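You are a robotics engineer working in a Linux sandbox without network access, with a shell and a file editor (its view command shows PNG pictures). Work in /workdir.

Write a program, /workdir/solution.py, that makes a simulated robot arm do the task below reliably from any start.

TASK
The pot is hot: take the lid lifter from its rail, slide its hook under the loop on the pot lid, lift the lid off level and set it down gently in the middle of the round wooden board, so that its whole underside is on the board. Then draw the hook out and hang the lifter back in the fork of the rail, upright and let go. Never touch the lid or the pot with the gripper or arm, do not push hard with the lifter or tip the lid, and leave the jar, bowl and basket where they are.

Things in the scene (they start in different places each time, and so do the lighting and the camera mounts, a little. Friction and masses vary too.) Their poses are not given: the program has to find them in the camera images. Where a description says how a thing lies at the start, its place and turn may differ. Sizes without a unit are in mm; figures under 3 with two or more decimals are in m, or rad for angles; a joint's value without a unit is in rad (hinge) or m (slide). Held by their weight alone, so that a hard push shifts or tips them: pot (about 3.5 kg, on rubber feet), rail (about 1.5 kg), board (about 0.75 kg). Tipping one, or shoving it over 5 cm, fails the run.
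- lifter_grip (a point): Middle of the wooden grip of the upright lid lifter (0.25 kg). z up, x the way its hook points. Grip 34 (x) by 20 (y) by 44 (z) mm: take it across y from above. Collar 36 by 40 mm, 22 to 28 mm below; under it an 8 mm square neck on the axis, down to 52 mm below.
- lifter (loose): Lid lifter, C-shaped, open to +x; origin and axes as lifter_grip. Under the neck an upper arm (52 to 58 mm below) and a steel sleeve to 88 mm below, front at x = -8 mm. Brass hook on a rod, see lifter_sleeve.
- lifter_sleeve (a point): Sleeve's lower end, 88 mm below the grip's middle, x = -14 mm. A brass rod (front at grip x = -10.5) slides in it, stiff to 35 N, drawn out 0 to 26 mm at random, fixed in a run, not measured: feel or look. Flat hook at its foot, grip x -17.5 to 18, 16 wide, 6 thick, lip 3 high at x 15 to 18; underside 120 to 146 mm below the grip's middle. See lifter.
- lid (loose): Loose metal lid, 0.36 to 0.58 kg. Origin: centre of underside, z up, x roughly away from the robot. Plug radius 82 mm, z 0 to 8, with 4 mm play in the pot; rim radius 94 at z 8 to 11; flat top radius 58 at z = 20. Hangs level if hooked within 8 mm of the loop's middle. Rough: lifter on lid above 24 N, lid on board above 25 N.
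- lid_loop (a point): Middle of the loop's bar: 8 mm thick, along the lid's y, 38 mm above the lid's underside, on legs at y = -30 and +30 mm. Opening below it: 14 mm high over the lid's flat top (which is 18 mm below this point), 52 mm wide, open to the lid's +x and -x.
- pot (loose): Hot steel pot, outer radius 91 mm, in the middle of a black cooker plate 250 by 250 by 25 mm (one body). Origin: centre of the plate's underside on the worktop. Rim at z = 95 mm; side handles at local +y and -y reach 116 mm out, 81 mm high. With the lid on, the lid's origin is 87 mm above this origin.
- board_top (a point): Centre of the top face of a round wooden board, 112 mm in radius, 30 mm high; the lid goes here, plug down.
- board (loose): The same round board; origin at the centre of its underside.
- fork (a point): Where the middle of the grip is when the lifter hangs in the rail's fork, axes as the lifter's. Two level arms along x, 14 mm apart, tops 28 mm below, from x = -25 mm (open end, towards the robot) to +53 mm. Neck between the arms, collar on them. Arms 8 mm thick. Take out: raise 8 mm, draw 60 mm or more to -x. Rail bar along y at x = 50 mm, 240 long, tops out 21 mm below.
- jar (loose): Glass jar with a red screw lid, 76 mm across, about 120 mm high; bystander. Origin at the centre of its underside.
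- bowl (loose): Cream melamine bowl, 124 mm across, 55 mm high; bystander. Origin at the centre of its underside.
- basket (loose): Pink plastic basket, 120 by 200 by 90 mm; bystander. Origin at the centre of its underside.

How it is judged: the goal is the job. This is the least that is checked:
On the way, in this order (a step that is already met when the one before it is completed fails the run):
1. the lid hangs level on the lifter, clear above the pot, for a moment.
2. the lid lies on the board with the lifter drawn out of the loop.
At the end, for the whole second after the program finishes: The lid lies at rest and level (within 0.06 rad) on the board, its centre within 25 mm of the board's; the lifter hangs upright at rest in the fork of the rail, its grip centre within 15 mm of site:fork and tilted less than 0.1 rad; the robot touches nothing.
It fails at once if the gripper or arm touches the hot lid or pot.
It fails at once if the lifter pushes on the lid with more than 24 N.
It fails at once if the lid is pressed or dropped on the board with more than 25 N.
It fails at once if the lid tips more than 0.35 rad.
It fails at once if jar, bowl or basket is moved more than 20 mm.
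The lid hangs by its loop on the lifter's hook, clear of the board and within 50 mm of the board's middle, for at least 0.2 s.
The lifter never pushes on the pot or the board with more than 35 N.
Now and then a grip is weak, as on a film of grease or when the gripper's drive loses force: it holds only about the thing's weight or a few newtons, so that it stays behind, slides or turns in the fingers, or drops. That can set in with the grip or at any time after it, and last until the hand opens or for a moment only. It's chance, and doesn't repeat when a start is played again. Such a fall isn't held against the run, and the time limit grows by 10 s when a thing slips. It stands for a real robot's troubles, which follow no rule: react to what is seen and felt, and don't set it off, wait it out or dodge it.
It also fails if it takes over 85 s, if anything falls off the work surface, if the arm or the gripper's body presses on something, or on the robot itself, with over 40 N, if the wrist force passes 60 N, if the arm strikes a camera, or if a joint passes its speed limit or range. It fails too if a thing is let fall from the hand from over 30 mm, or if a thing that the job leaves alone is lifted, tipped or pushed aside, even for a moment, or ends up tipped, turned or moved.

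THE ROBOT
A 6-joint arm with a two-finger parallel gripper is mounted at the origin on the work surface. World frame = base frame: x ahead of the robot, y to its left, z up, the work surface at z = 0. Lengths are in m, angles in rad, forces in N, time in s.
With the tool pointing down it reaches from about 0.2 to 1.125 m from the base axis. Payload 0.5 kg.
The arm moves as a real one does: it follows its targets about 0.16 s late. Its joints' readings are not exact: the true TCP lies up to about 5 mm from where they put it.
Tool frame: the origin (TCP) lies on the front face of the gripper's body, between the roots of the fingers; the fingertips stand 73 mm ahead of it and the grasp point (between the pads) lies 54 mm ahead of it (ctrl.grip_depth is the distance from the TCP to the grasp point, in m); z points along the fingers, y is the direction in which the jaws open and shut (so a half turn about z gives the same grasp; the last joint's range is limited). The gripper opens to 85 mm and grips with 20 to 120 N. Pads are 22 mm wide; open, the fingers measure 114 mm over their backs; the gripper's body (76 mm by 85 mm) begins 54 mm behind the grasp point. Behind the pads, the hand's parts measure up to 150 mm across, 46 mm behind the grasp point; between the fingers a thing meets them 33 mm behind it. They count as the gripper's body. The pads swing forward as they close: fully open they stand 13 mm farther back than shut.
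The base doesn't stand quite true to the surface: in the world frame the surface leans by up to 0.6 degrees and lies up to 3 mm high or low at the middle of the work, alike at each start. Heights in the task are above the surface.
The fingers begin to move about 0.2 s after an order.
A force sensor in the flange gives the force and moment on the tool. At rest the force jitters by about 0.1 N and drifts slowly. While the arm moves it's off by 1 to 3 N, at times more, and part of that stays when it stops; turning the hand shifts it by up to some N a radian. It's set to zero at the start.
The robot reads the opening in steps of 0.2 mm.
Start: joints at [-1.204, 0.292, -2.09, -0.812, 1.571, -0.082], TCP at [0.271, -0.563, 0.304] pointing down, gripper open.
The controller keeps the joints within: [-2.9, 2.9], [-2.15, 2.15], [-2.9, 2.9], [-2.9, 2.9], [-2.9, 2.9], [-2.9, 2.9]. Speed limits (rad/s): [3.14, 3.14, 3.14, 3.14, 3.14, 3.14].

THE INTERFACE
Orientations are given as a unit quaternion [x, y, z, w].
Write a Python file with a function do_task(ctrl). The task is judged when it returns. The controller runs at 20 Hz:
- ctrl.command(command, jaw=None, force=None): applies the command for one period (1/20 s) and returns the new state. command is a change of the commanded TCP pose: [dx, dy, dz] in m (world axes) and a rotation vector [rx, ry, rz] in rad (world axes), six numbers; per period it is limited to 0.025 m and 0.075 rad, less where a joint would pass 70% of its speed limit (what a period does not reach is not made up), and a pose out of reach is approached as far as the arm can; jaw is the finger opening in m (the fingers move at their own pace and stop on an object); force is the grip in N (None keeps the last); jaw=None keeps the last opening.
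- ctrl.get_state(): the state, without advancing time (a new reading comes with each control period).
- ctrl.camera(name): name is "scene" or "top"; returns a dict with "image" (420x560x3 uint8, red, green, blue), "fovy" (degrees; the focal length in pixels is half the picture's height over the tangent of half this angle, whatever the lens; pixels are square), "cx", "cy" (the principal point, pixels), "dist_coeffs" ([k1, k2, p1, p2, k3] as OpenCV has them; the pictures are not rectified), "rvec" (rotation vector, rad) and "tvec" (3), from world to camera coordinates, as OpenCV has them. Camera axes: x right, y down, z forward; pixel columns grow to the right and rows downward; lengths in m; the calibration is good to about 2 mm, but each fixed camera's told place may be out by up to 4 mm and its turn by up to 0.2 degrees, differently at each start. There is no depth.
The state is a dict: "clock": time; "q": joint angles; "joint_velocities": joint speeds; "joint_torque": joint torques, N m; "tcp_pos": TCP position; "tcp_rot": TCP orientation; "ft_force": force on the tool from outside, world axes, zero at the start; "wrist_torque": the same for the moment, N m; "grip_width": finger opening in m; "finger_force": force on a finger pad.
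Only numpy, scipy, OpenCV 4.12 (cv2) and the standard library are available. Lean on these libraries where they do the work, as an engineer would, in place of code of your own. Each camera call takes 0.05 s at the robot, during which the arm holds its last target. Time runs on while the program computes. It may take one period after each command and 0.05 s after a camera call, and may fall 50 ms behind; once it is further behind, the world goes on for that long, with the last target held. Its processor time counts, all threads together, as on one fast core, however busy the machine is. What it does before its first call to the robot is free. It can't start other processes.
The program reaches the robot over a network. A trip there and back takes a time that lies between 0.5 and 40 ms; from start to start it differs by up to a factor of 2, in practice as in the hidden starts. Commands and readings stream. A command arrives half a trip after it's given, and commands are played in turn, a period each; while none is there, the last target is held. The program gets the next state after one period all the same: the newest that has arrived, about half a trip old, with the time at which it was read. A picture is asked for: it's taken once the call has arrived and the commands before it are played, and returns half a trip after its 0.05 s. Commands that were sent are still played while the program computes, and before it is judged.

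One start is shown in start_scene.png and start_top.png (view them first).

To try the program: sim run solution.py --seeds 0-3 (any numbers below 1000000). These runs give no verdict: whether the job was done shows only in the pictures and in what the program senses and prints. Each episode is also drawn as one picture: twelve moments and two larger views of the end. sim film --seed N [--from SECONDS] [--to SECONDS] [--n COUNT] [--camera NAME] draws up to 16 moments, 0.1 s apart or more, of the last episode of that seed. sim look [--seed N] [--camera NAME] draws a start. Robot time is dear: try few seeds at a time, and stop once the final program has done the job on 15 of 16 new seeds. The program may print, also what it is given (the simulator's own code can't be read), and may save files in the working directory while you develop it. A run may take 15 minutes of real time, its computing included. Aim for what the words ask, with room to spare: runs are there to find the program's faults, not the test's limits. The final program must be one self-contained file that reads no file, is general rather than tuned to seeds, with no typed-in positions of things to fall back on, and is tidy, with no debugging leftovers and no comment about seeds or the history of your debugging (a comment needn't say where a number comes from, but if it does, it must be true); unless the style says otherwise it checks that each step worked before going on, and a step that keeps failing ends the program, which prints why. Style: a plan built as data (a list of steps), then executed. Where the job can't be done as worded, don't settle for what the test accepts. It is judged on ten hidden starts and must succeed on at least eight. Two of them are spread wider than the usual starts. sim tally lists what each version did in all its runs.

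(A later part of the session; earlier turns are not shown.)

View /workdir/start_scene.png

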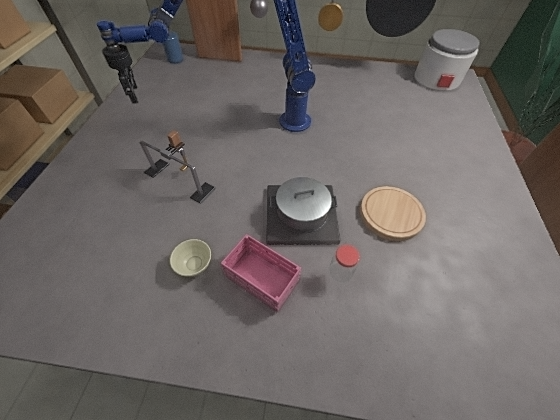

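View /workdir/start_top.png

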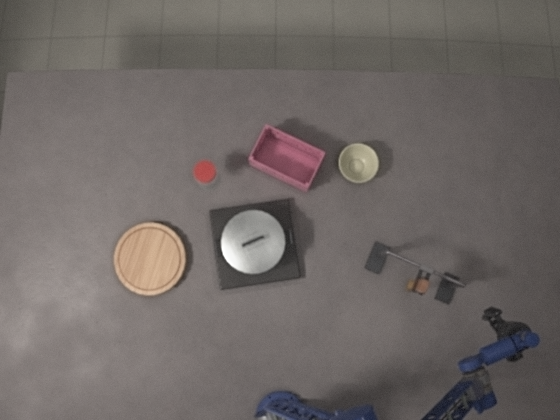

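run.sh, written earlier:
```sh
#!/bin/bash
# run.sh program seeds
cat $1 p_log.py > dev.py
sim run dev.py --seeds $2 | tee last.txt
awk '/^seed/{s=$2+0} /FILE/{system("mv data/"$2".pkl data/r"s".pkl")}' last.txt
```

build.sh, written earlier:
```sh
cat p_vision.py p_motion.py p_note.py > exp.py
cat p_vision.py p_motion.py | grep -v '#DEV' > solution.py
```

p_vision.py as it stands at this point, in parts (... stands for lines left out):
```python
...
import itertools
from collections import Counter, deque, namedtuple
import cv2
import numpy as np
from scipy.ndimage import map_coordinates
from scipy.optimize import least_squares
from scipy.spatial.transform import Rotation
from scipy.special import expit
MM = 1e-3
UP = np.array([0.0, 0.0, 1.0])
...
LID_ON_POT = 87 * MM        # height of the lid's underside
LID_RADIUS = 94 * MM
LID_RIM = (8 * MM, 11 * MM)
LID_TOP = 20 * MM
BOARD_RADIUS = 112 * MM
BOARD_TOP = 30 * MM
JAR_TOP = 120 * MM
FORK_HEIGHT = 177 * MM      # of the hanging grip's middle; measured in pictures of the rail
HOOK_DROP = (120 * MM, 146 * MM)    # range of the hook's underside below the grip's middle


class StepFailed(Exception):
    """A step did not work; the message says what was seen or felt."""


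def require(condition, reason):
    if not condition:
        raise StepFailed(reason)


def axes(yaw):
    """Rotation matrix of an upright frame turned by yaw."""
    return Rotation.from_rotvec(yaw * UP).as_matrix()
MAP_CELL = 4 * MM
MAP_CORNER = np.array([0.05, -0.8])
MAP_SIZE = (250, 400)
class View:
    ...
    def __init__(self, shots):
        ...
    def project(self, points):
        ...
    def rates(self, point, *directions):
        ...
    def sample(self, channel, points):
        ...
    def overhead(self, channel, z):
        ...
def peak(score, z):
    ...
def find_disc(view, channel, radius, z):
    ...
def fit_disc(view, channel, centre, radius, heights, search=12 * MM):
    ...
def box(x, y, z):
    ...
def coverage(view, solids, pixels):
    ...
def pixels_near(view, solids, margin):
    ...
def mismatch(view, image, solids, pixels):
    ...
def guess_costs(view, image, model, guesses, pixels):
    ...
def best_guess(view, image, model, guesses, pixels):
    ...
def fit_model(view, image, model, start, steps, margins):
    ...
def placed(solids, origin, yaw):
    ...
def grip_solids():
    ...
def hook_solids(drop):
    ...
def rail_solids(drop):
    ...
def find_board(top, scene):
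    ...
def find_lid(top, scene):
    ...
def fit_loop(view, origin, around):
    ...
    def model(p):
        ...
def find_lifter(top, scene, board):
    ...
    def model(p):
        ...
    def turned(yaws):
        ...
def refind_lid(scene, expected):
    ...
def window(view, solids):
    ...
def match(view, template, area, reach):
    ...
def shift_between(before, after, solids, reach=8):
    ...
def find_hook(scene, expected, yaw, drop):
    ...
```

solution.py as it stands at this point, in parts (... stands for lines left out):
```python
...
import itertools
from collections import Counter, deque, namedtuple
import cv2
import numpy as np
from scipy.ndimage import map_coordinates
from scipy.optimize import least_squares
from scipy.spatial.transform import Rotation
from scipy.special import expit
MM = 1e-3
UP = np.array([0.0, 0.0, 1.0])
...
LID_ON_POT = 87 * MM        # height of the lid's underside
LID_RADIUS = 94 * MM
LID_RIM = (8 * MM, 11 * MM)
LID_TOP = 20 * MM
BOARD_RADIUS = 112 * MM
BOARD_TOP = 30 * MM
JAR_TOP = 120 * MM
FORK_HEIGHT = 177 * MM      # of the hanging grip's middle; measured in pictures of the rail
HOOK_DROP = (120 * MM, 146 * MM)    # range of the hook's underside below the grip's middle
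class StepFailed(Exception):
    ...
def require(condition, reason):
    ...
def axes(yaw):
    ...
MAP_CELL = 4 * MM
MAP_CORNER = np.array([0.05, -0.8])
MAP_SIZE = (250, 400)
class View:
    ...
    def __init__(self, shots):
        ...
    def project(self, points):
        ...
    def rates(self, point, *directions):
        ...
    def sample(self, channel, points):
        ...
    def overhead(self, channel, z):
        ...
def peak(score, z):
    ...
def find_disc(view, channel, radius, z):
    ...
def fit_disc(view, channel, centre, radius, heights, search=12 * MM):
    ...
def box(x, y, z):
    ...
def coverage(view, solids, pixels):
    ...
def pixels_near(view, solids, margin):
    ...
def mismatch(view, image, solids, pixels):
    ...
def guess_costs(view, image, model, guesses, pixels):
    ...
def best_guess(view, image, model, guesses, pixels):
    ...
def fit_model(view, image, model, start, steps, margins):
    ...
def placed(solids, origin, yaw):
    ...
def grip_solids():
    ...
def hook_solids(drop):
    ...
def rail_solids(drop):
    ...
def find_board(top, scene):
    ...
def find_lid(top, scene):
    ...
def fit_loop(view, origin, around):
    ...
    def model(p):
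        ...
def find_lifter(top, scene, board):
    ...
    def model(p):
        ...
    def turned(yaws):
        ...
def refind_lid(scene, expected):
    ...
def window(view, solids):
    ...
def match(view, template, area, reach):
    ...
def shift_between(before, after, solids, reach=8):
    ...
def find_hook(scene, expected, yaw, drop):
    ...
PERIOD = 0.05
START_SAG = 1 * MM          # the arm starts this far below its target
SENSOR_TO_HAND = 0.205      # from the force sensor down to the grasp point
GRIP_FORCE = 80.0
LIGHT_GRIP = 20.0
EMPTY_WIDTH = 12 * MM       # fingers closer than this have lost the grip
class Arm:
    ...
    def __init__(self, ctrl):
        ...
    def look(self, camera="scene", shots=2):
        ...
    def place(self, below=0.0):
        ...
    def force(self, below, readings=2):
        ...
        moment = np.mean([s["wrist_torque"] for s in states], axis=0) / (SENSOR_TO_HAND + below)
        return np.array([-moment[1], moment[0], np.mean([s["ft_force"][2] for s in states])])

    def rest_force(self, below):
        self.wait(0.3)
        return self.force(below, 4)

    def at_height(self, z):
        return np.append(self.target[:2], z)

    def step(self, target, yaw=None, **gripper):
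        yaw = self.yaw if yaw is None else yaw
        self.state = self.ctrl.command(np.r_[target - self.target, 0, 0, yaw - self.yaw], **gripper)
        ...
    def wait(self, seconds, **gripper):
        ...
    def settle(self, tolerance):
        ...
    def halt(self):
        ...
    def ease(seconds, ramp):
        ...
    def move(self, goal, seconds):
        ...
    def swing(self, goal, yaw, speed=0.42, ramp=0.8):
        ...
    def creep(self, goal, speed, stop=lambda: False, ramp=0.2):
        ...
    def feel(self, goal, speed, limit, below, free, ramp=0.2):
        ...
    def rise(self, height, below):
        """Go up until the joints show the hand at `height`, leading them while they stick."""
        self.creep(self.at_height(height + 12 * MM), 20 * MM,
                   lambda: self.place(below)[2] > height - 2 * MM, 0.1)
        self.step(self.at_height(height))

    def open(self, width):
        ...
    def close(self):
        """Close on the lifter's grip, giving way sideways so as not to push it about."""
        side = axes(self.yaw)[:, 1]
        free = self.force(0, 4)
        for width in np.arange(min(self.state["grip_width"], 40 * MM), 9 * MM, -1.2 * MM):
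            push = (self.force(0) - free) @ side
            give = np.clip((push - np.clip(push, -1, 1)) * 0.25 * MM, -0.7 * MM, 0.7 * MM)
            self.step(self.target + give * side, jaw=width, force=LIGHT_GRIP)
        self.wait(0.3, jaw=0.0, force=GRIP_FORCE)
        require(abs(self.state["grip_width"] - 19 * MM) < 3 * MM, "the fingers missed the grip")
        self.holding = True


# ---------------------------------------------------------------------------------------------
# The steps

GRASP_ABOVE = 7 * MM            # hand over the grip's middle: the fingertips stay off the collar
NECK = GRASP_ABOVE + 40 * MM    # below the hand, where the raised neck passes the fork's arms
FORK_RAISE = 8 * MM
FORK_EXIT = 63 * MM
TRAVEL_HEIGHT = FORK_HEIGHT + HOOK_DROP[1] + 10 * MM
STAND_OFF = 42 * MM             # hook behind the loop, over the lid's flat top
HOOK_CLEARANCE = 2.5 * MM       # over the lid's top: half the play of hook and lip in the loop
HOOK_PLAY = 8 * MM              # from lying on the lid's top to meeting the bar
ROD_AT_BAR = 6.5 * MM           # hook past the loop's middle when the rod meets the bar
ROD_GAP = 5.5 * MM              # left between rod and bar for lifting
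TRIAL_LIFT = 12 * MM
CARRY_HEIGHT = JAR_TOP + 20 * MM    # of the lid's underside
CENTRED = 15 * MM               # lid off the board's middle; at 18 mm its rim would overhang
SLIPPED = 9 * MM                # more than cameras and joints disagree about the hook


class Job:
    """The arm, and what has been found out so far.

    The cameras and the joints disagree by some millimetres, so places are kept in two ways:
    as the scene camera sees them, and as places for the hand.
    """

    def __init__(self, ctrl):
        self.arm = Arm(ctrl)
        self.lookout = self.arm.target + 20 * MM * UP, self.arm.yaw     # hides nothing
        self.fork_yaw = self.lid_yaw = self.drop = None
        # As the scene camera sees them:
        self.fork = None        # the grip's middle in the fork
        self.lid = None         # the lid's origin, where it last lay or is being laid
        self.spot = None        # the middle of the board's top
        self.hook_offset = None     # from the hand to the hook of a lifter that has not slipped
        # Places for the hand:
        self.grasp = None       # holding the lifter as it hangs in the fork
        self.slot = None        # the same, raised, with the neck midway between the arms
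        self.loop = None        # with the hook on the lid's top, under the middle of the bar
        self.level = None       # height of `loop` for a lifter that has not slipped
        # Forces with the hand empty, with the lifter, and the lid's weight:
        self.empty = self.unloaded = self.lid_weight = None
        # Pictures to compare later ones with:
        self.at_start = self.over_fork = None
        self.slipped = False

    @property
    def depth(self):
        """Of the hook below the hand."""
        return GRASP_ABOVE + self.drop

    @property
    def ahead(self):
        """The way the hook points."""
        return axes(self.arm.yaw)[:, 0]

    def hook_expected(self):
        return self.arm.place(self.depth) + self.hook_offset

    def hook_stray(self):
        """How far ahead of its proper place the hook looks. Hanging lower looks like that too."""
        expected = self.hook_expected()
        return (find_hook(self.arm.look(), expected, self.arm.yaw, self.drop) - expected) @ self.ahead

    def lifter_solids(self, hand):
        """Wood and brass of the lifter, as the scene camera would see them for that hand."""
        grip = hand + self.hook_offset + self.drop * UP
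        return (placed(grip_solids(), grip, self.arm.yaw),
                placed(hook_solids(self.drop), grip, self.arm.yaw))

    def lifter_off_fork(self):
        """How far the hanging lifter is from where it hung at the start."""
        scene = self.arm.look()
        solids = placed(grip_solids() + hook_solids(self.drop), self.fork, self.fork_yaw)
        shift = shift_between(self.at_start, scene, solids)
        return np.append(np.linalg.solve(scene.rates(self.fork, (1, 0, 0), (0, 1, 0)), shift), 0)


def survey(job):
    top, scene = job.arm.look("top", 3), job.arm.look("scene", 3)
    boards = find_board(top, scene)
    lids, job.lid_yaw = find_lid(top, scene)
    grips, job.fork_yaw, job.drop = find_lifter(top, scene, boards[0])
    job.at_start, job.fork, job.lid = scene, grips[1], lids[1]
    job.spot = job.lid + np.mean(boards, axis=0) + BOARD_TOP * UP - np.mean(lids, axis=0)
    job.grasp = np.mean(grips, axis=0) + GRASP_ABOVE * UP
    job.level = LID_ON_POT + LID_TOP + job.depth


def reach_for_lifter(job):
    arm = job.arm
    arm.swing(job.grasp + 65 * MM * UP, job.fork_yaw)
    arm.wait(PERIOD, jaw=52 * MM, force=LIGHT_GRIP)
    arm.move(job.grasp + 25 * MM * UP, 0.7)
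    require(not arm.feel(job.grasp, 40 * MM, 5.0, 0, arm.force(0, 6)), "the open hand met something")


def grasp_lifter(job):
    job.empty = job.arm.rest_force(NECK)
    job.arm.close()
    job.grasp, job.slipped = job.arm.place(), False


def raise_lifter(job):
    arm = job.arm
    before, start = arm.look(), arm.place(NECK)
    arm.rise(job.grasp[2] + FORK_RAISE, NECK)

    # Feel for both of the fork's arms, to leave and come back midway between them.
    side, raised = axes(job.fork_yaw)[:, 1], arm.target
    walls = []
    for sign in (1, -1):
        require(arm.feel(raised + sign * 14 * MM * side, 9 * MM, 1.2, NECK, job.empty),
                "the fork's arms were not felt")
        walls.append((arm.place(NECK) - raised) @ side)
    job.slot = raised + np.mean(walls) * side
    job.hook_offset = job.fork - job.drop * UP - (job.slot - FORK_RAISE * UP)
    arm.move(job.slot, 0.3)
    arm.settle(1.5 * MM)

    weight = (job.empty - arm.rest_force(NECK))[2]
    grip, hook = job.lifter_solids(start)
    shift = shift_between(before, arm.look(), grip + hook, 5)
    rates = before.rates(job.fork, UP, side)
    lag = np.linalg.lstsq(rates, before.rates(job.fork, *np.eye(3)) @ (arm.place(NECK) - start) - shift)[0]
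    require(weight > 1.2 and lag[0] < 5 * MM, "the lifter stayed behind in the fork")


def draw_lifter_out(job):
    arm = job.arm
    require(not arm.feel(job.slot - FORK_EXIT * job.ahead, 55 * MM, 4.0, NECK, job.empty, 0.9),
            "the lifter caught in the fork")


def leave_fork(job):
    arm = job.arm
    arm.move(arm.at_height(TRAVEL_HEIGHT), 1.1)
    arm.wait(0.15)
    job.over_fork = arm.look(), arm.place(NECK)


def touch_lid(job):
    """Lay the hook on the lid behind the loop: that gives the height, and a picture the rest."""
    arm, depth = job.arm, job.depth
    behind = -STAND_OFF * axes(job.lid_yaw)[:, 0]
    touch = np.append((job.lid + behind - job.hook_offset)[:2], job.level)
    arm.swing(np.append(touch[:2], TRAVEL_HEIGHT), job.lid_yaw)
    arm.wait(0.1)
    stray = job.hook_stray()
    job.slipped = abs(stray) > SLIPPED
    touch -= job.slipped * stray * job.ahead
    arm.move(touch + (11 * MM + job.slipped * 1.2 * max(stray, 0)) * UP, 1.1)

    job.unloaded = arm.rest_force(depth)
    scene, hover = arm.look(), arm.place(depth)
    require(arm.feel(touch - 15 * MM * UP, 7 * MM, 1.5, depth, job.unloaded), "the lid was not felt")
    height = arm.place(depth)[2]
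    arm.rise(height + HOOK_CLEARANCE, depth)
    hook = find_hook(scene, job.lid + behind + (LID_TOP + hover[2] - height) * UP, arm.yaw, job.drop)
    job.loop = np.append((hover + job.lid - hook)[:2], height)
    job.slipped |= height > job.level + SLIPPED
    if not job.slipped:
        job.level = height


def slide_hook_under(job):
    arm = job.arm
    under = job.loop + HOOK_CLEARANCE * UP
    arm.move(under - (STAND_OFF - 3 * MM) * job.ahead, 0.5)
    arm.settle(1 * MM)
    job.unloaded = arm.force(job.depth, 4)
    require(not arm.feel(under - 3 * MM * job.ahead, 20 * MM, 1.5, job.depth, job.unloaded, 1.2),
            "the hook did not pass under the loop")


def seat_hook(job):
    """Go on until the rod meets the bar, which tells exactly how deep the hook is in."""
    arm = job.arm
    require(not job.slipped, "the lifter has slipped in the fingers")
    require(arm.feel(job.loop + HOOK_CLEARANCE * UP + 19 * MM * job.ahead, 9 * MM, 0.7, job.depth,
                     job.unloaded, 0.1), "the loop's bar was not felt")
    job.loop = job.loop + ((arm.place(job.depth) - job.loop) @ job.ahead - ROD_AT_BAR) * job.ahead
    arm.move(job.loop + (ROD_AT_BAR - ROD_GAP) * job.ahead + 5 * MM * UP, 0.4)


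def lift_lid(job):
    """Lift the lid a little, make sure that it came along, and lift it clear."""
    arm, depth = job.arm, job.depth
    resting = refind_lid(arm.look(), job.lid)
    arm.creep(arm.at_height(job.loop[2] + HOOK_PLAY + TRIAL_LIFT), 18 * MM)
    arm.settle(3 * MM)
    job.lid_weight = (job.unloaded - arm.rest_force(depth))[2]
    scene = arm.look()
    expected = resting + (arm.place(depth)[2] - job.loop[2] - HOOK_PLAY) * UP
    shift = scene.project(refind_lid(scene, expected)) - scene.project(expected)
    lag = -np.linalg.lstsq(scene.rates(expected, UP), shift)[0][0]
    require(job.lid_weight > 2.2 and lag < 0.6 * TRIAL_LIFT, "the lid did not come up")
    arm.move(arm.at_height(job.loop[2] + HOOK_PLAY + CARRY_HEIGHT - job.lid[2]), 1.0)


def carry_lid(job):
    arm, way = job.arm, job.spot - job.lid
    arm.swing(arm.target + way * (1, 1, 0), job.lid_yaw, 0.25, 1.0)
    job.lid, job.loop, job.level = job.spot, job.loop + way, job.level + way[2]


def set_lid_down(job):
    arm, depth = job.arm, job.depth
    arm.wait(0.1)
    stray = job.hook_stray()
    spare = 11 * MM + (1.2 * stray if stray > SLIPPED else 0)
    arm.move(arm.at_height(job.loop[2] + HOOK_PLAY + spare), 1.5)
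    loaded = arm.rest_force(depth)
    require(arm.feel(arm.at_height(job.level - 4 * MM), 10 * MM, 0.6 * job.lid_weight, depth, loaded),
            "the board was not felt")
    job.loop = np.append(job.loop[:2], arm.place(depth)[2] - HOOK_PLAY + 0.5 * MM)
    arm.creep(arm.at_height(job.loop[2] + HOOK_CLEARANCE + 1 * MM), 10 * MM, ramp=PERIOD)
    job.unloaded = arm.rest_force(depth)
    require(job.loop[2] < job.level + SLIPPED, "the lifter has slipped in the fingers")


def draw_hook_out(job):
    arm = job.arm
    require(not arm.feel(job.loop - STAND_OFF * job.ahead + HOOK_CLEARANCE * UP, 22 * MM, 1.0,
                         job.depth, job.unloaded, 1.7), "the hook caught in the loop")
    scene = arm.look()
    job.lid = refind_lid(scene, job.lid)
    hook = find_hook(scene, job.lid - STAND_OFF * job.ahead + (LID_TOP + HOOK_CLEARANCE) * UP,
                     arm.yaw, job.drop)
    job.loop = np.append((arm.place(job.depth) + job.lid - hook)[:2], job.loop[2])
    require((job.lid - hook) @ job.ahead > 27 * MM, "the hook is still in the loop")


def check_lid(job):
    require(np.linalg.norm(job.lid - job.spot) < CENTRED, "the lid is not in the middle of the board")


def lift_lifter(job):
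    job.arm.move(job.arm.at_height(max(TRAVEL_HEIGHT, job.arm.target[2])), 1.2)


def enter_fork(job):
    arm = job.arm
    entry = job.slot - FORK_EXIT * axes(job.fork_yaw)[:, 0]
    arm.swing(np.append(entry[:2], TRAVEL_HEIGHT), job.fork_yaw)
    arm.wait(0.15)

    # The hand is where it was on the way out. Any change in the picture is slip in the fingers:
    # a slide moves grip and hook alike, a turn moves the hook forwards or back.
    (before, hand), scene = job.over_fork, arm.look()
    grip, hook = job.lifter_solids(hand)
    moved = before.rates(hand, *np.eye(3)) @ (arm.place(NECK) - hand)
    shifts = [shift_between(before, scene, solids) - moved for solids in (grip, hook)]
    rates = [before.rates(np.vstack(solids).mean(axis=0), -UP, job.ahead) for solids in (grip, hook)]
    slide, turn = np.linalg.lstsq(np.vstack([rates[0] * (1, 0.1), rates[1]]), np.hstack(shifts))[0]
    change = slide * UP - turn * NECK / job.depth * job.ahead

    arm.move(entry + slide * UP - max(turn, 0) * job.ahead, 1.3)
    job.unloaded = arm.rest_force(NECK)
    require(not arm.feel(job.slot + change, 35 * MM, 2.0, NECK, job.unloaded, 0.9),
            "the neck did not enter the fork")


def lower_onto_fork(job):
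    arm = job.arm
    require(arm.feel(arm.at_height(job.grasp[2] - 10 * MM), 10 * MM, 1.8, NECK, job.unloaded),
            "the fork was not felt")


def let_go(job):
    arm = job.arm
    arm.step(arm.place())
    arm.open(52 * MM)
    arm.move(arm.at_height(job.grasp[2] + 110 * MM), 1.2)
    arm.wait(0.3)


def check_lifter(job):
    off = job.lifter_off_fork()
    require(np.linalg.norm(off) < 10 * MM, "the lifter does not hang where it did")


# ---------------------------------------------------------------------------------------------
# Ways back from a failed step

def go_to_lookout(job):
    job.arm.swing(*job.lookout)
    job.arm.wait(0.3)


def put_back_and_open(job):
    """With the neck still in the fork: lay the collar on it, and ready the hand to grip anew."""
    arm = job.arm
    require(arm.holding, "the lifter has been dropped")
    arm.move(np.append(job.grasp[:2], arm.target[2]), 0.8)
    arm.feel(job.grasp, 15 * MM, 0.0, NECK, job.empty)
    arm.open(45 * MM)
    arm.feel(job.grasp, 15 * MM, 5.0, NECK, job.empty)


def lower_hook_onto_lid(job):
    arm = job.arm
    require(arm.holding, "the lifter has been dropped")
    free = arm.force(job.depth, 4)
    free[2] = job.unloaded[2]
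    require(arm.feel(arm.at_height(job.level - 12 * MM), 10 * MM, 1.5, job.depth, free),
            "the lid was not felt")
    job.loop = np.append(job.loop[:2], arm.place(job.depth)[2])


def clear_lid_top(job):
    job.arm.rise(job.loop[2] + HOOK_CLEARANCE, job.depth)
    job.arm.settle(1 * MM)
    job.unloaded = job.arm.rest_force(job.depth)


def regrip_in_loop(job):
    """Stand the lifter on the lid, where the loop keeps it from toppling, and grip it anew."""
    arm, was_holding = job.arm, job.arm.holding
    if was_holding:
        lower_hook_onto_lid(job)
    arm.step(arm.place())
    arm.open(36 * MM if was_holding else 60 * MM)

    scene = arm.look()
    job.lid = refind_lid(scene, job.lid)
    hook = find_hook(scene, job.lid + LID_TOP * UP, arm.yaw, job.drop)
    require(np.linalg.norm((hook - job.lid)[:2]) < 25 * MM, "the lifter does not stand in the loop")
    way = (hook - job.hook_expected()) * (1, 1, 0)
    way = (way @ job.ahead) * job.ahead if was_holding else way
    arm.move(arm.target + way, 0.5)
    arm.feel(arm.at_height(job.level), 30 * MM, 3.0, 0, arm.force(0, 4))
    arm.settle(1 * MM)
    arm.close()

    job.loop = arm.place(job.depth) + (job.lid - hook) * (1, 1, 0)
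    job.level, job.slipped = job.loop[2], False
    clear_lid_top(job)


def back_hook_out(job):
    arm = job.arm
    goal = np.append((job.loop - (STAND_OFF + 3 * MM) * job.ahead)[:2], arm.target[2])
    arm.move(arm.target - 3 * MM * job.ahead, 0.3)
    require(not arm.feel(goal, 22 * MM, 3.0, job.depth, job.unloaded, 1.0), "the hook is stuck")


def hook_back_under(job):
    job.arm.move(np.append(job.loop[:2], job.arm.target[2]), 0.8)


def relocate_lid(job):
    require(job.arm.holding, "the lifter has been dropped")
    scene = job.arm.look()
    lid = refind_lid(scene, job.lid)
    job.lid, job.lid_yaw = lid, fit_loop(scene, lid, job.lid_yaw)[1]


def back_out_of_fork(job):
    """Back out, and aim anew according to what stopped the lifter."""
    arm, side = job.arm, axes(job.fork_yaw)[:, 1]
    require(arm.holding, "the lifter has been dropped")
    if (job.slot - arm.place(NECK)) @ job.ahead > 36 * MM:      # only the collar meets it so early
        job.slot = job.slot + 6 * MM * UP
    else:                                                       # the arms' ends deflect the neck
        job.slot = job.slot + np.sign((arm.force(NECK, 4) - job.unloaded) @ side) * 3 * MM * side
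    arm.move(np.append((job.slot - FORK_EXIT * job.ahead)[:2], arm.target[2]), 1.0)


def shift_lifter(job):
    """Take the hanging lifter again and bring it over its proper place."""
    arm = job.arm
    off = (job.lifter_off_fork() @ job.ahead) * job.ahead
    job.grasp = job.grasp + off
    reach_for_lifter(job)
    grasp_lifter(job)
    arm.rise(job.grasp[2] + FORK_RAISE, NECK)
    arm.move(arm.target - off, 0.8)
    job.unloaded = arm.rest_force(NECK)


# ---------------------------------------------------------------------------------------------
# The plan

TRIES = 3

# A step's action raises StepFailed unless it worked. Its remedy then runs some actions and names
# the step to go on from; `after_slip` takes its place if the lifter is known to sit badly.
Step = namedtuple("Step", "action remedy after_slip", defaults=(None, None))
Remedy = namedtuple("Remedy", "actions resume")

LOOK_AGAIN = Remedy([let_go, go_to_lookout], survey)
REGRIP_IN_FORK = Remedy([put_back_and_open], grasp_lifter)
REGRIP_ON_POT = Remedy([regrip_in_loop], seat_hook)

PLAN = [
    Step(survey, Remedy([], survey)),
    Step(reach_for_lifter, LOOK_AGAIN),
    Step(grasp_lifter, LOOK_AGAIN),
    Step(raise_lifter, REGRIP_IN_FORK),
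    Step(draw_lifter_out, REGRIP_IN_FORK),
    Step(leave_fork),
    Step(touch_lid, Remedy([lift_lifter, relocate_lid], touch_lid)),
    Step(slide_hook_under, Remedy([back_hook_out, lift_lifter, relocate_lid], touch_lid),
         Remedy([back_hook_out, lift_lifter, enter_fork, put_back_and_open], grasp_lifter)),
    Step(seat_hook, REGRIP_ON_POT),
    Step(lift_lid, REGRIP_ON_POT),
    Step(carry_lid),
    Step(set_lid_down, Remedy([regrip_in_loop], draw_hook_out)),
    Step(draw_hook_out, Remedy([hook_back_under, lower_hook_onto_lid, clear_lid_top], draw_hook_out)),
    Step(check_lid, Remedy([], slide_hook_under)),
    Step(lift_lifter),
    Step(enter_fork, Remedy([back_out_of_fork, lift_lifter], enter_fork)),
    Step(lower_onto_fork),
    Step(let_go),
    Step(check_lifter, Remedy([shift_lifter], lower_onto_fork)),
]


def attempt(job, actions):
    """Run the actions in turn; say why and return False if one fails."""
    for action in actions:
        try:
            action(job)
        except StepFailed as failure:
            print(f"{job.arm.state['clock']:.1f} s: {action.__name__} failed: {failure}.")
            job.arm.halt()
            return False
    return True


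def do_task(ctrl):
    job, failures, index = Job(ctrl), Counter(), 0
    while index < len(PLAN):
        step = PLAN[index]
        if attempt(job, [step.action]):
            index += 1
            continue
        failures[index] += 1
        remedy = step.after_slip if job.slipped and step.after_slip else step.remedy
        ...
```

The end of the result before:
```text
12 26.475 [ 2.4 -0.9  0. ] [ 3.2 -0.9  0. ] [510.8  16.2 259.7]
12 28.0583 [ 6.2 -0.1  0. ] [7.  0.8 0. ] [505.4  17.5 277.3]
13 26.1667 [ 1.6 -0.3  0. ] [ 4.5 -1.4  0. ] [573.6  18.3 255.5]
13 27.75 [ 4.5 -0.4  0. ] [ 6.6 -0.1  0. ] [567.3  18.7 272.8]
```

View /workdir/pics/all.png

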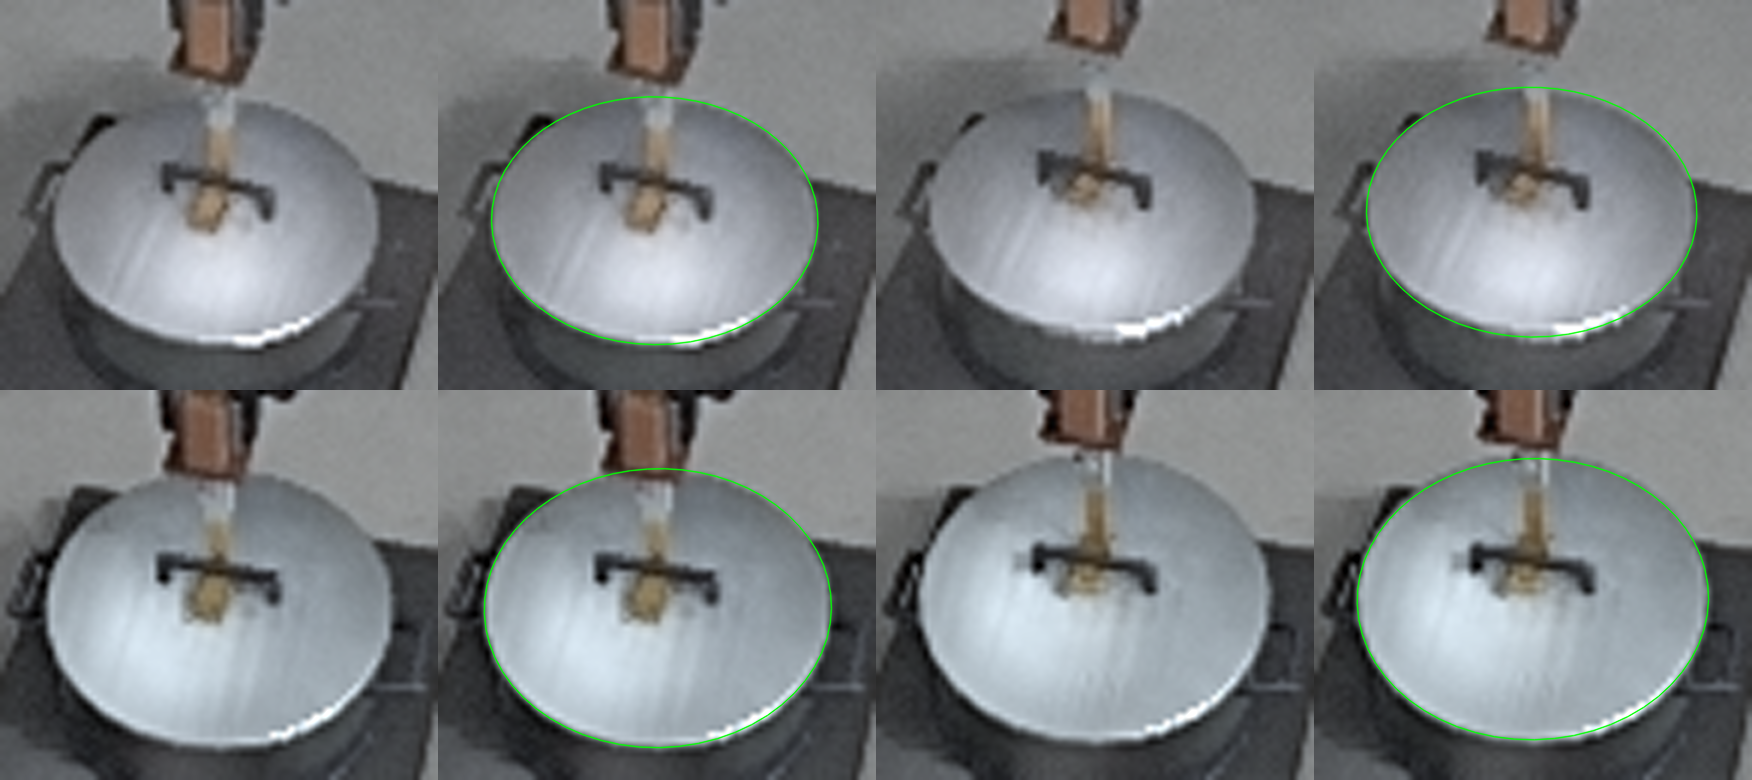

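```bash
cd /workdir; python3 - <<'E'
s=open('p_motion.py').read()
def rep(a,b):
    global s
    assert s.count(a)==1,(s.count(a),a); s=s.replace(a,b)
def between(a,b,new):
    global s
    i=s.index(a); j=s.index(b,i) if b else len(s); s=s[:i]+new+s[j:]
rep('''    def at_height''','''    def grip_is_weak(self):
        return all(s["finger_force"] < 0.85 * GRIP_FORCE for s in list(self.recent)[-2:])

    def at_height''')
between('        self.creep(self.at_height(height + 12','        self.step(self.at_height(height))','''        moving = self.place(below)[2] + 0.7 * MM
        self.step(self.target + 3 * MM * UP)
        self.creep(self.at_height(height + 12 * MM), 15 * MM,
                   lambda: self.place(below)[2] > moving, PERIOD)
''')
rep('Go up until the joints show the hand at `height`, leading them while they stick.','Go up from a contact to `height`, leading the joints until they come unstuck.')
rep('self.wait(0.3, jaw=0.0','self.wait(0.35, jaw=0.0')
between('GRASP_ABOVE = 7',None,'''GRASP_ABOVE = 7 * MM            # hand over the grip's middle: the fingertips stay off the collar
NECK = GRASP_ABOVE + 40 * MM    # below the hand, where the raised neck passes the fork's arms
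FORK_RAISE = 8 * MM
FORK_EXIT = 68 * MM
TRAVEL_HEIGHT = FORK_HEIGHT + HOOK_DROP[1] + 10 * MM
STAND_OFF = 42 * MM             # hook behind the loop, over the lid's flat top
HOOK_CLEARANCE = 2.5 * MM       # over the lid's top: half the play of hook and lip in the loop
HOOK_PLAY = 8 * MM              # from lying on the lid's top to meeting the bar
ROD_AT_BAR = 6.5 * MM           # hook past the loop's middle when the rod meets the bar
ROD_GAP = 4 * MM                # left between rod and bar for lifting
TRIAL_LIFT = 14 * MM
CARRY_HEIGHT = JAR_TOP + 20 * MM    # of the lid's underside
HOVER = 10 * MM                 # over a surface, where feeling for it begins
CENTRED = 15 * MM               # lid off the board's middle; at 18 mm its rim would overhang
SLIPPED = 10 * MM               # more than cameras and joints disagree about the hook


class Job:
    """The arm, and what has been found out so far.

    The cameras and the joints disagree by some millimetres, so places are kept in two ways:
    as the scene camera sees them, and as places for the hand.
    """

    def __init__(self, ctrl):
        self.arm = Arm(ctrl)
        self.lookout = self.arm.target + 20 * MM * UP, self.arm.yaw     # the arm hides nothing there
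        self.fork_yaw = self.lid_yaw = None
        self.drop = None        # of the hook's underside below the grip's middle
        # As the scene camera sees them:
        self.fork = None        # the grip's middle in the fork
        self.lid = None         # the lid's origin where it last lay, or is to be laid
        self.spot = None        # the middle of the board's top
        self.hook_offset = None     # from the hand to the hook of a lifter that has not slipped
        self.last_stray = 0.0       # what hook_stray() gave on the last way to the lid
        # Places for the hand:
        self.grasp = None       # holding the lifter as it hangs in the fork
        self.slot = None        # the same, raised, with the neck midway between the arms
        self.aim = np.zeros(3)  # correction to `slot` after a miss
        self.loop = None        # with the hook on the lid's top, under the middle of the bar
        self.level = None       # height of `loop` for a lifter that has not slipped
        # Forces with the hand empty, with the lifter hanging free, and the lid's weight:
        self.empty = self.unloaded = self.lid_weight = None
        # Pictures to compare later ones with:
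        self.at_start = self.over_fork = None

    @property
    def depth(self):
        """Of the hook below the hand."""
        return GRASP_ABOVE + self.drop

    @property
    def ahead(self):
        """The way the hook points."""
        return axes(self.arm.yaw)[:, 0]

    def hook_stray(self):
        """How far ahead of its proper place the hook looks. Hanging lower looks like that too."""
        self.arm.wait(0.3)
        expected = self.arm.place(self.depth) + self.hook_offset
        return (find_hook(self.arm.look(), expected, self.arm.yaw, self.drop) - expected) @ self.ahead

    def slip_over_fork(self):
        """How far the lifter has slid down, and its hook swung ahead, since it left the fork."""
        self.arm.wait(0.3)
        (before, hand), scene = self.over_fork, self.arm.look()
        grip = hand + self.hook_offset + self.drop * UP
        moved = before.rates(grip, *np.eye(3)) @ (self.arm.place(NECK) - hand)
        rates, shifts = [], []
        for solids, share_of_swing in ((grip_solids(), 0.1), (hook_solids(self.drop), 1.0)):
            solids = placed(solids, grip, self.arm.yaw)
            rates.append(before.rates(np.vstack(solids).mean(axis=0), -UP, share_of_swing * self.ahead))
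            shifts.append(shift_between(before, scene, solids, 10) - moved)
        return np.linalg.lstsq(np.vstack(rates), np.hstack(shifts))[0]

    def lifter_off_fork(self):
        """How far the hanging lifter is from where it hung at the start."""
        scene = self.arm.look()
        solids = placed(grip_solids() + hook_solids(self.drop), self.fork, self.fork_yaw)
        shift = shift_between(self.at_start, scene, solids)
        return np.append(np.linalg.solve(scene.rates(self.fork, (1, 0, 0), (0, 1, 0)), shift), 0)


def survey(job):
    top, scene = job.arm.look("top", 3), job.arm.look("scene", 3)
    boards = find_board(top, scene)
    lids, job.lid_yaw = find_lid(top, scene)
    grips, job.fork_yaw, job.drop = find_lifter(top, scene, boards[0])
    job.at_start, job.fork, job.lid = scene, grips[1], lids[1]
    job.spot = job.lid + np.mean(boards, axis=0) + BOARD_TOP * UP - np.mean(lids, axis=0)
    job.grasp, job.slot = np.mean(grips, axis=0) + GRASP_ABOVE * UP, None
    job.level = LID_ON_POT + LID_TOP + job.depth


def reach_for_lifter(job):
    arm = job.arm
    arm.swing(job.grasp + 65 * MM * UP, job.fork_yaw)
    arm.wait(PERIOD, jaw=52 * MM, force=LIGHT_GRIP)
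    arm.move(job.grasp + 25 * MM * UP, 0.7)
    require(not arm.feel(job.grasp, 40 * MM, 5.0, 0, arm.force(0, 6)), "the open hand met something")


def grasp_lifter(job):
    job.empty = job.arm.rest_force(NECK)
    job.arm.close()
    job.grasp, job.aim = job.arm.place(), np.zeros(3)


def raise_lifter(job):
    """Raise the collar off the fork, and put the neck midway between its arms, found by touch."""
    arm, side = job.arm, axes(job.fork_yaw)[:, 1]
    arm.rise(job.grasp[2] + FORK_RAISE, NECK)
    if job.slot is None:
        raised, walls = arm.target, []
        for sign in (1, -1):
            require(arm.feel(raised + sign * 14 * MM * side, 9 * MM, 1.2, NECK, job.empty),
                    "the fork's arms were not felt")
            walls.append((arm.place(NECK) - raised) @ side)
        job.slot = raised + np.mean(walls) * side
        job.hook_offset = job.fork - job.drop * UP - (job.slot - FORK_RAISE * UP)
        note(job, "walls", np.array(walls) / MM)  #DEV
    arm.move(job.slot, 0.3)
    arm.settle(1.5 * MM)
    weight = (job.empty - arm.rest_force(NECK))[2]
    note(job, "weight", weight)  #DEV
    require(weight > 1.4, "the lifter stayed behind in the fork", Slipped)


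def draw_lifter_out(job):
    arm = job.arm

    def trouble():
        return (arm.force(NECK) - job.empty) @ job.ahead > 4.0 or arm.grip_is_weak()

    require(not arm.creep(job.slot - FORK_EXIT * job.ahead, 60 * MM, trouble, 0.9),
            "the lifter did not come out of the fork")


def leave_fork(job):
    arm = job.arm
    arm.move(arm.at_height(TRAVEL_HEIGHT), 1.1)
    arm.wait(0.3)
    job.over_fork = arm.look(), arm.place(NECK)


def go_to_lid(job):
    behind = job.lid - STAND_OFF * axes(job.lid_yaw)[:, 0] - job.hook_offset
    job.arm.swing(np.append(behind[:2], TRAVEL_HEIGHT), job.lid_yaw)
    # A stray that is the same after gripping anew is an error of the camera, not a slip.
    last, job.last_stray = job.last_stray, job.hook_stray()
    note(job, "stray", job.last_stray / MM)  #DEV
    require(abs(job.last_stray) < SLIPPED or abs(job.last_stray - last) < 3 * MM,
            "the hook is out of place", Slipped)


def touch_lid(job):
    """Lay the hook on the lid behind the loop: that gives the height, and a picture the rest."""
    arm, depth = job.arm, job.depth
    arm.move(arm.at_height(job.level + HOVER), 1.1)
    job.unloaded = arm.rest_force(depth)
    scene, hover = arm.look(), arm.place(depth)
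    require(arm.feel(arm.at_height(job.level - 15 * MM), 7 * MM, 1.5, depth, job.unloaded),
            "the lid was not felt")
    height = arm.place(depth)[2]
    arm.rise(height + HOOK_CLEARANCE, depth)
    note(job, "touch", (height - job.level) / MM)  #DEV
    require(height < job.level + SLIPPED, "the hook hangs too low", Slipped)
    expected = job.lid - STAND_OFF * job.ahead + (LID_TOP + hover[2] - height) * UP
    hook = find_hook(scene, expected, arm.yaw, job.drop)
    note(job, "hook", (hook - expected) / MM)  #DEV
    job.loop, job.level = np.append((hover + job.lid - hook)[:2], height), height


def slide_hook_under(job):
    arm = job.arm
    under = job.loop + HOOK_CLEARANCE * UP
    arm.move(under - (STAND_OFF - 3 * MM) * job.ahead, 0.5)
    arm.settle(1 * MM)
    job.unloaded = arm.force(job.depth, 4)
    require(not arm.feel(under - 2 * MM * job.ahead, 22 * MM, 1.5, job.depth, job.unloaded, 1.3),
            "the hook did not pass under the loop")


def seat_hook(job):
    """Go on until the rod meets the bar, which tells exactly how deep the hook is in."""
    arm, depth = job.arm, job.depth
    free = np.append(job.unloaded[:2], arm.force(depth, 6)[2])
    require(arm.feel(job.loop + HOOK_CLEARANCE * UP + 18 * MM * job.ahead, 9 * MM, 0.35, depth, free),
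            "the loop's bar was not felt", Slipped)
    note(job, "seat", ((arm.place(job.depth) - job.loop) @ job.ahead - ROD_AT_BAR) / MM)  #DEV
    job.loop = job.loop + ((arm.place(depth) - job.loop) @ job.ahead - ROD_AT_BAR) * job.ahead
    arm.move(job.loop + (ROD_AT_BAR - ROD_GAP) * job.ahead + HOOK_CLEARANCE * UP, 0.3)
    job.unloaded = free


def lift_lid(job):
    """Lift the lid a little, and make sure that it came along."""
    arm, depth = job.arm, job.depth
    job.lid = refind_lid(arm.look(), job.lid)
    arm.creep(arm.at_height(job.loop[2] + HOOK_PLAY + TRIAL_LIFT), 18 * MM, arm.grip_is_weak, 0.8)
    arm.settle(3 * MM)
    job.lid_weight = (job.unloaded - arm.rest_force(depth))[2]
    scene, expected = arm.look(), job.lid + TRIAL_LIFT * UP
    hanging = refind_lid(scene, expected)
    lag = np.linalg.lstsq(scene.rates(expected, -UP), scene.project(hanging) - scene.project(expected))[0][0]
    note(job, "lid weight", job.lid_weight, "lag", lag / MM)  #DEV
    require(job.lid_weight > 2.2 and lag < 0.7 * TRIAL_LIFT, "the lid did not come up", Slipped)
    job.lid = hanging - TRIAL_LIFT * UP


def carry_lid(job):
    arm, way = job.arm, job.spot - job.lid
    arm.move(arm.at_height(job.loop[2] + HOOK_PLAY + CARRY_HEIGHT - job.lid[2]), 1.0)
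    arm.swing(arm.target + way * (1, 1, 0), job.lid_yaw, 0.25, 1.0)
    job.lid, job.loop = job.spot, job.loop + way


def set_lid_down(job):
    """Lower the lid until the board takes its weight, then the hook to the middle of the loop."""
    arm, depth = job.arm, job.depth
    stray = job.hook_stray()
    hover = HOVER + (1.2 * stray if stray > SLIPPED else 0)
    arm.move(arm.at_height(job.loop[2] + HOOK_PLAY + hover), 1.5)
    loaded = arm.rest_force(depth)
    require(arm.feel(job.loop - 6 * MM * UP + (arm.target - job.loop) * (1, 1, 0), 10 * MM,
                     0.6 * job.lid_weight, depth, loaded), "the board was not felt")
    job.level = arm.place(depth)[2] - HOOK_PLAY + 0.5 * MM
    note(job, "stray", stray / MM, "landed", (job.level - job.loop[2]) / MM)  #DEV
    job.loop = np.append(job.loop[:2], job.level)
    arm.creep(arm.at_height(job.level + HOOK_CLEARANCE + 1 * MM), 10 * MM, ramp=PERIOD)
    job.unloaded = arm.rest_force(depth)


def draw_hook_out(job):
    arm, behind = job.arm, -STAND_OFF * job.ahead
    require(not arm.feel(job.loop + behind + HOOK_CLEARANCE * UP, 22 * MM, 1.0, job.depth,
                         job.unloaded, 1.7), "the hook caught in the loop")
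    scene = arm.look()
    job.lid = refind_lid(scene, job.lid)
    hook = find_hook(scene, job.lid + behind + (LID_TOP + HOOK_CLEARANCE) * UP, arm.yaw, job.drop)
    job.loop = np.append((arm.place(job.depth) + job.lid - hook)[:2], job.loop[2])
    note(job, "out", (job.lid - hook) @ job.ahead / MM, "lid off", (job.lid - job.spot) / MM)  #DEV
    require((job.lid - hook) @ job.ahead > 25 * MM, "the hook is still in the loop")


def check_lid(job):
    require(np.linalg.norm(job.lid - job.spot) < CENTRED, "the lid is not in the middle of the board")


def lift_lifter(job):
    require(job.arm.holding, "the lifter has been dropped")
    if job.arm.target[2] < TRAVEL_HEIGHT - MM:
        job.arm.move(job.arm.at_height(TRAVEL_HEIGHT), 1.2)


def enter_fork(job):
    """Bring the neck back between the fork's arms, allowing for any slip in the fingers."""
    arm = job.arm
    entry = job.slot - FORK_EXIT * axes(job.fork_yaw)[:, 0]
    arm.swing(np.append(entry[:2], TRAVEL_HEIGHT), job.fork_yaw)
    slide, swing = job.slip_over_fork()
    note(job, "slide, swing", slide / MM, swing / MM)  #DEV
    aim = job.aim + slide * UP
    arm.move(entry + aim - max(swing, 0) * job.ahead, 1.3)
    job.unloaded = arm.rest_force(NECK)
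    require(not arm.feel(job.slot + aim - swing * NECK / job.depth * job.ahead, 40 * MM, 2.0, NECK,
                         job.unloaded, 0.9), "the neck did not enter the fork")


def lower_onto_fork(job):
    arm = job.arm
    require(arm.feel(arm.at_height(job.grasp[2] - 10 * MM), 10 * MM, 1.8, NECK, job.unloaded),
            "the fork was not felt")
    note(job, "hung", (arm.place() - job.grasp) / MM)  #DEV


def let_go(job):
    arm = job.arm
    arm.step(arm.place())
    arm.open(52 * MM)
    arm.move(arm.at_height(job.grasp[2] + 110 * MM), 1.2)
    arm.wait(0.3)


def check_lifter(job):
    off = job.lifter_off_fork()
    note(job, "lifter off", off / MM)  #DEV
    require(np.linalg.norm(off) < 10 * MM, "the lifter does not hang where it did")


# ---------------------------------------------------------------------------------------------
# Ways back from a failed step

def go_to_lookout(job):
    job.arm.swing(*job.lookout)
    job.arm.wait(0.3)


def put_back_and_open(job):
    """Lay the collar on the fork where it was, and ready the hand to grip anew.

    The fork is the only place to let go: stood on its hook, the lifter topples.
    """
    arm = job.arm
    require(arm.holding, "the lifter has been dropped")
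    arm.creep(np.append(job.grasp[:2], arm.target[2]), 40 * MM, ramp=0.5)
    arm.feel(job.grasp, 15 * MM, 0.0, NECK, job.empty)
    arm.open(40 * MM)
    arm.feel(job.grasp, 20 * MM, 5.0, NECK, job.empty)


def level_hook(job):
    """Bring the hook, in or near the loop, to the height at which it passes under the bar."""
    arm, depth = job.arm, job.depth
    require(arm.holding, "the lifter has been dropped")
    arm.creep(arm.target - max((arm.target - job.loop) @ job.ahead, 0) * job.ahead, 20 * MM)
    require(arm.feel(arm.at_height(job.level - 12 * MM), 8 * MM, 1.5, depth, job.unloaded),
            "the lid was not felt")
    if arm.place(depth)[2] > job.level + 4 * MM:    # push a lifter that slid back into the fingers
        arm.feel(arm.at_height(job.level), 8 * MM, 7.0, depth, job.unloaded)
    job.loop = np.append(job.loop[:2], arm.place(depth)[2])
    arm.rise(job.loop[2] + HOOK_CLEARANCE, depth)
    arm.settle(1 * MM)
    job.unloaded = arm.rest_force(depth)


def relocate_lid(job):
    scene = job.arm.look()
    job.lid = refind_lid(scene, job.lid)
    job.lid_yaw = fit_loop(scene, job.lid, job.lid_yaw)[1]


def back_out_of_fork(job):
    """Back out, and aim anew according to what stopped the lifter."""
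    arm, side = job.arm, axes(job.fork_yaw)[:, 1]
    require(arm.holding, "the lifter has been dropped")
    if (job.slot - arm.place(NECK)) @ job.ahead > 36 * MM:      # only the collar meets it so early
        job.aim = job.aim + 6 * MM * UP
    else:                                                       # the arms' ends deflect the neck
        job.aim = job.aim + np.sign((arm.force(NECK, 4) - job.unloaded) @ side) * 3 * MM * side
    arm.move(arm.target - (FORK_EXIT + (arm.target - job.slot) @ job.ahead) * job.ahead, 1.0)


def shift_lifter(job):
    """Take the hanging lifter again and bring it over its proper place."""
    arm = job.arm
    off = (job.lifter_off_fork() @ job.ahead) * job.ahead
    job.grasp = job.grasp + off
    reach_for_lifter(job)
    grasp_lifter(job)
    arm.rise(job.grasp[2] + FORK_RAISE, NECK)
    arm.move(arm.target - off, 0.8)
    job.unloaded = arm.rest_force(NECK)


# ---------------------------------------------------------------------------------------------
# The plan

TRIES = 4

# An action raises StepFailed unless it worked. The step's `remedy` then runs its own actions and
# names the step to go on from. A step with a `regrip` needs a sound grip, and takes that way
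# instead if the fingers have lost force or the lifter has slipped.
Step = namedtuple("Step", "action remedy regrip", defaults=(None, None))
Remedy = namedtuple("Remedy", "actions resume")

LOOK_AGAIN = Remedy([let_go, go_to_lookout], survey)
FROM_FORK = Remedy([put_back_and_open], grasp_lifter)
FROM_AIR = Remedy([lift_lifter, enter_fork, *FROM_FORK.actions], grasp_lifter)
FROM_LOOP = Remedy([level_hook, draw_hook_out, *FROM_AIR.actions], grasp_lifter)
APPROACH_AGAIN = Remedy([lift_lifter, relocate_lid], go_to_lid)
HOOK_AGAIN = Remedy([level_hook, draw_hook_out, *APPROACH_AGAIN.actions], go_to_lid)

PLAN = [
    Step(survey, Remedy([], survey)),
    Step(reach_for_lifter, LOOK_AGAIN),
    Step(grasp_lifter, LOOK_AGAIN, regrip=FROM_FORK),
    Step(raise_lifter, FROM_FORK, regrip=FROM_FORK),
    Step(draw_lifter_out, FROM_FORK, regrip=FROM_FORK),
    Step(leave_fork, regrip=FROM_AIR),
    Step(go_to_lid, APPROACH_AGAIN, regrip=FROM_AIR),
    Step(touch_lid, APPROACH_AGAIN, regrip=FROM_AIR),
    Step(slide_hook_under, HOOK_AGAIN, regrip=FROM_LOOP),
    Step(seat_hook, HOOK_AGAIN, regrip=FROM_LOOP),
    Step(lift_lid, HOOK_AGAIN, regrip=FROM_LOOP),
    Step(carry_lid),
    Step(set_lid_down, Remedy([level_hook], draw_hook_out)),
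    Step(draw_hook_out, Remedy([level_hook], draw_hook_out)),
    Step(check_lid, Remedy([], slide_hook_under)),
    Step(lift_lifter),
    Step(enter_fork, Remedy([back_out_of_fork, lift_lifter], enter_fork)),
    Step(lower_onto_fork),
    Step(let_go),
    Step(check_lifter, Remedy([shift_lifter], lower_onto_fork)),
]


def check_grip(job):
    require(not job.arm.grip_is_weak(), "the fingers have lost force", Slipped)


def attempt(job, actions):
    """Run the actions in turn. If one fails, say why and return the failure."""
    for action in actions:
        try:
            action(job)
        except StepFailed as failure:
            print(f"{job.arm.state['clock']:.1f} s: {action.__name__} failed: {failure}.")
            job.arm.halt()
            return failure
    return None


def do_task(ctrl):
    job, failures, index = Job(ctrl), Counter(), 0
    while index < len(PLAN):
        step = PLAN[index]
        failure = attempt(job, [step.action, check_grip] if step.regrip else [step.action])
        if failure is None:
            index += 1
            continue
        failures[index] += 1
        slipped = isinstance(failure, Slipped) or (job.arm.holding and job.arm.grip_is_weak())
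        remedy = step.regrip if slipped and step.regrip else step.remedy
        if remedy is None or failures[index] == TRIES or attempt(job, remedy.actions) is not None:
            print(f"Giving up at {step.action.__name__}, for the reason above.")
            return
        index = [s.action for s in PLAN].index(remedy.resume)
    print(f"Done: the lid lies {np.linalg.norm(job.lid - job.spot) / MM:.0f} mm from the middle "
          "of the board, and the lifter hangs in its fork.")
''')
rep('''arm.feel(job.loop - 6 * MM * UP + (arm.target - job.loop) * (1, 1, 0), 10 * MM,
                     0.6 * job.lid_weight, depth, loaded), "the board was not felt")''','''arm.feel(arm.at_height(job.loop[2] - 6 * MM), 10 * MM, 0.6 * job.lid_weight, depth, loaded),
            "the board was not felt")''')
open('p_motion.py','w').write(s)
s=open('p_vision.py').read()
rep('''def require(condition, reason):
    if not condition:
        raise StepFailed(reason)''','''class Slipped(StepFailed):
    """The lifter is not held as it should be."""


def require(condition, reason, failure=StepFailed):
    if not condition:
        raise failure(reason)''')
open('p_vision.py','w').write(s)
E
sh build.sh; ./run.sh exp.py 4,14,15,16
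```

```text
seed 4: ran (52.48 s, 0.34 s of it while the program computed)
  peaks (forces smoothed over 0.04 s; joint_speed as a share of its limit): {'wrist_N': 8.18, 'joint_speed': 0.2}
  printed:
    9.1 walls [ 3.8 -2.4]
    10.3 weight 2.8
    16.2 stray -0.1
    20.4 touch -2.5
    20.4 hook [4.  5.4 0. ]
    25.4 seat 3.5
    27.9 lid weight 4.4 lag 5.0
    35.4 stray 7.5 landed -0.3
    39.1 out 41.5 lid off [-2.   0.7  0. ]
    43.8 slide, swing 0.3 0.1
    49.0 hung [1.9 1.3 2.4]
    51.0 lifter off [ 1.  -0.7  0. ]
    Done: the lid lies 2 mm from the middle of the board, and the lifter hangs in its fork.
    FILE 3c3f3e67
seed 14: ran (53.47 s, 0.67 s of it while the program computed)
  peaks (forces smoothed over 0.04 s; joint_speed as a share of its limit): {'wrist_N': 8.53, 'joint_speed': 0.22}
  printed:
    11.2 walls [ 1.7 -3.4]
    12.4 weight 2.8
    17.8 stray 0.5
    21.6 touch 2.2
    21.6 hook [-0.2 -0.5  0. ]
    26.1 seat 0.4
    28.5 lid weight 6.1 lag 4.5
    36.4 stray 6.2 landed -0.4
    40.1 out 40.9 lid off [-0.7 -1.9  0. ]
    44.6 slide, swing 0.3 0.1
    50.0 hung [ 1.2 -0.3  0.1]
    52.0 lifter off [ 0.8 -0.1  0. ]
    Done: the lid lies 2 mm from the middle of the board, and the lifter hangs in its fork.
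    FILE 7e7609d6
seed 15: ran (52.65 s, 0.63 s of it while the program computed)
  peaks (forces smoothed over 0.04 s; joint_speed as a share of its limit): {'wrist_N': 7.87, 'joint_speed': 0.22}
  printed:
    9.9 walls [ 2.9 -1. ]
    11.1 weight 2.8
    16.5 stray 3.6
    20.8 touch -1.5
    20.8 hook [6.8 0.8 0. ]
    25.9 seat 5.2
    28.3 lid weight 4.7 lag 4.8
    35.8 stray 8.3 landed 0.2
    39.5 out 39.9 lid off [-1.4  1.6  0. ]
    43.7 slide, swing 0.8 0.4
    49.2 hung [0.2 0.2 0. ]
    51.2 lifter off [0.5 0.8 0. ]
    Done: the lid lies 2 mm from the middle of the board, and the lifter hangs in its fork.
    FILE 38dd64c0
seed 16: ran (52.18 s, 0.38 s of it while the program computed)
  peaks (forces smoothed over 0.04 s; joint_speed as a share of its limit): {'wrist_N': 6.77, 'joint_speed': 0.28}
  printed:
    9.7 walls [ 4.  -0.8]
    10.9 weight 1.7
    16.3 stray -1.4
    20.5 touch -0.9
    20.5 hook [ 1. -2.  0.]
    25.3 seat 2.7
    27.7 lid weight 4.4 lag 4.5
    35.4 stray 4.1 landed -2.3
    39.1 out 41.2 lid off [-2.3  1.9  0. ]
    43.3 slide, swing 0.4 0.3
    48.7 hung [ 0.2  1.1 -0. ]
    50.8 lifter off [ 0.6 -0.   0. ]
    Done: the lid lies 3 mm from the middle of the board, and the lifter hangs in its fork.
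    FILE f94c654e
seed 4 drawn, picture: /workdir/pics/film_38_4.png
seed 14 drawn, picture: /workdir/pics/film_38_14.png
seed 15 drawn, picture: /workdir/pics/film_38_15.png
seed 16 drawn, picture: /workdir/pics/film_38_16.png
4 run
```

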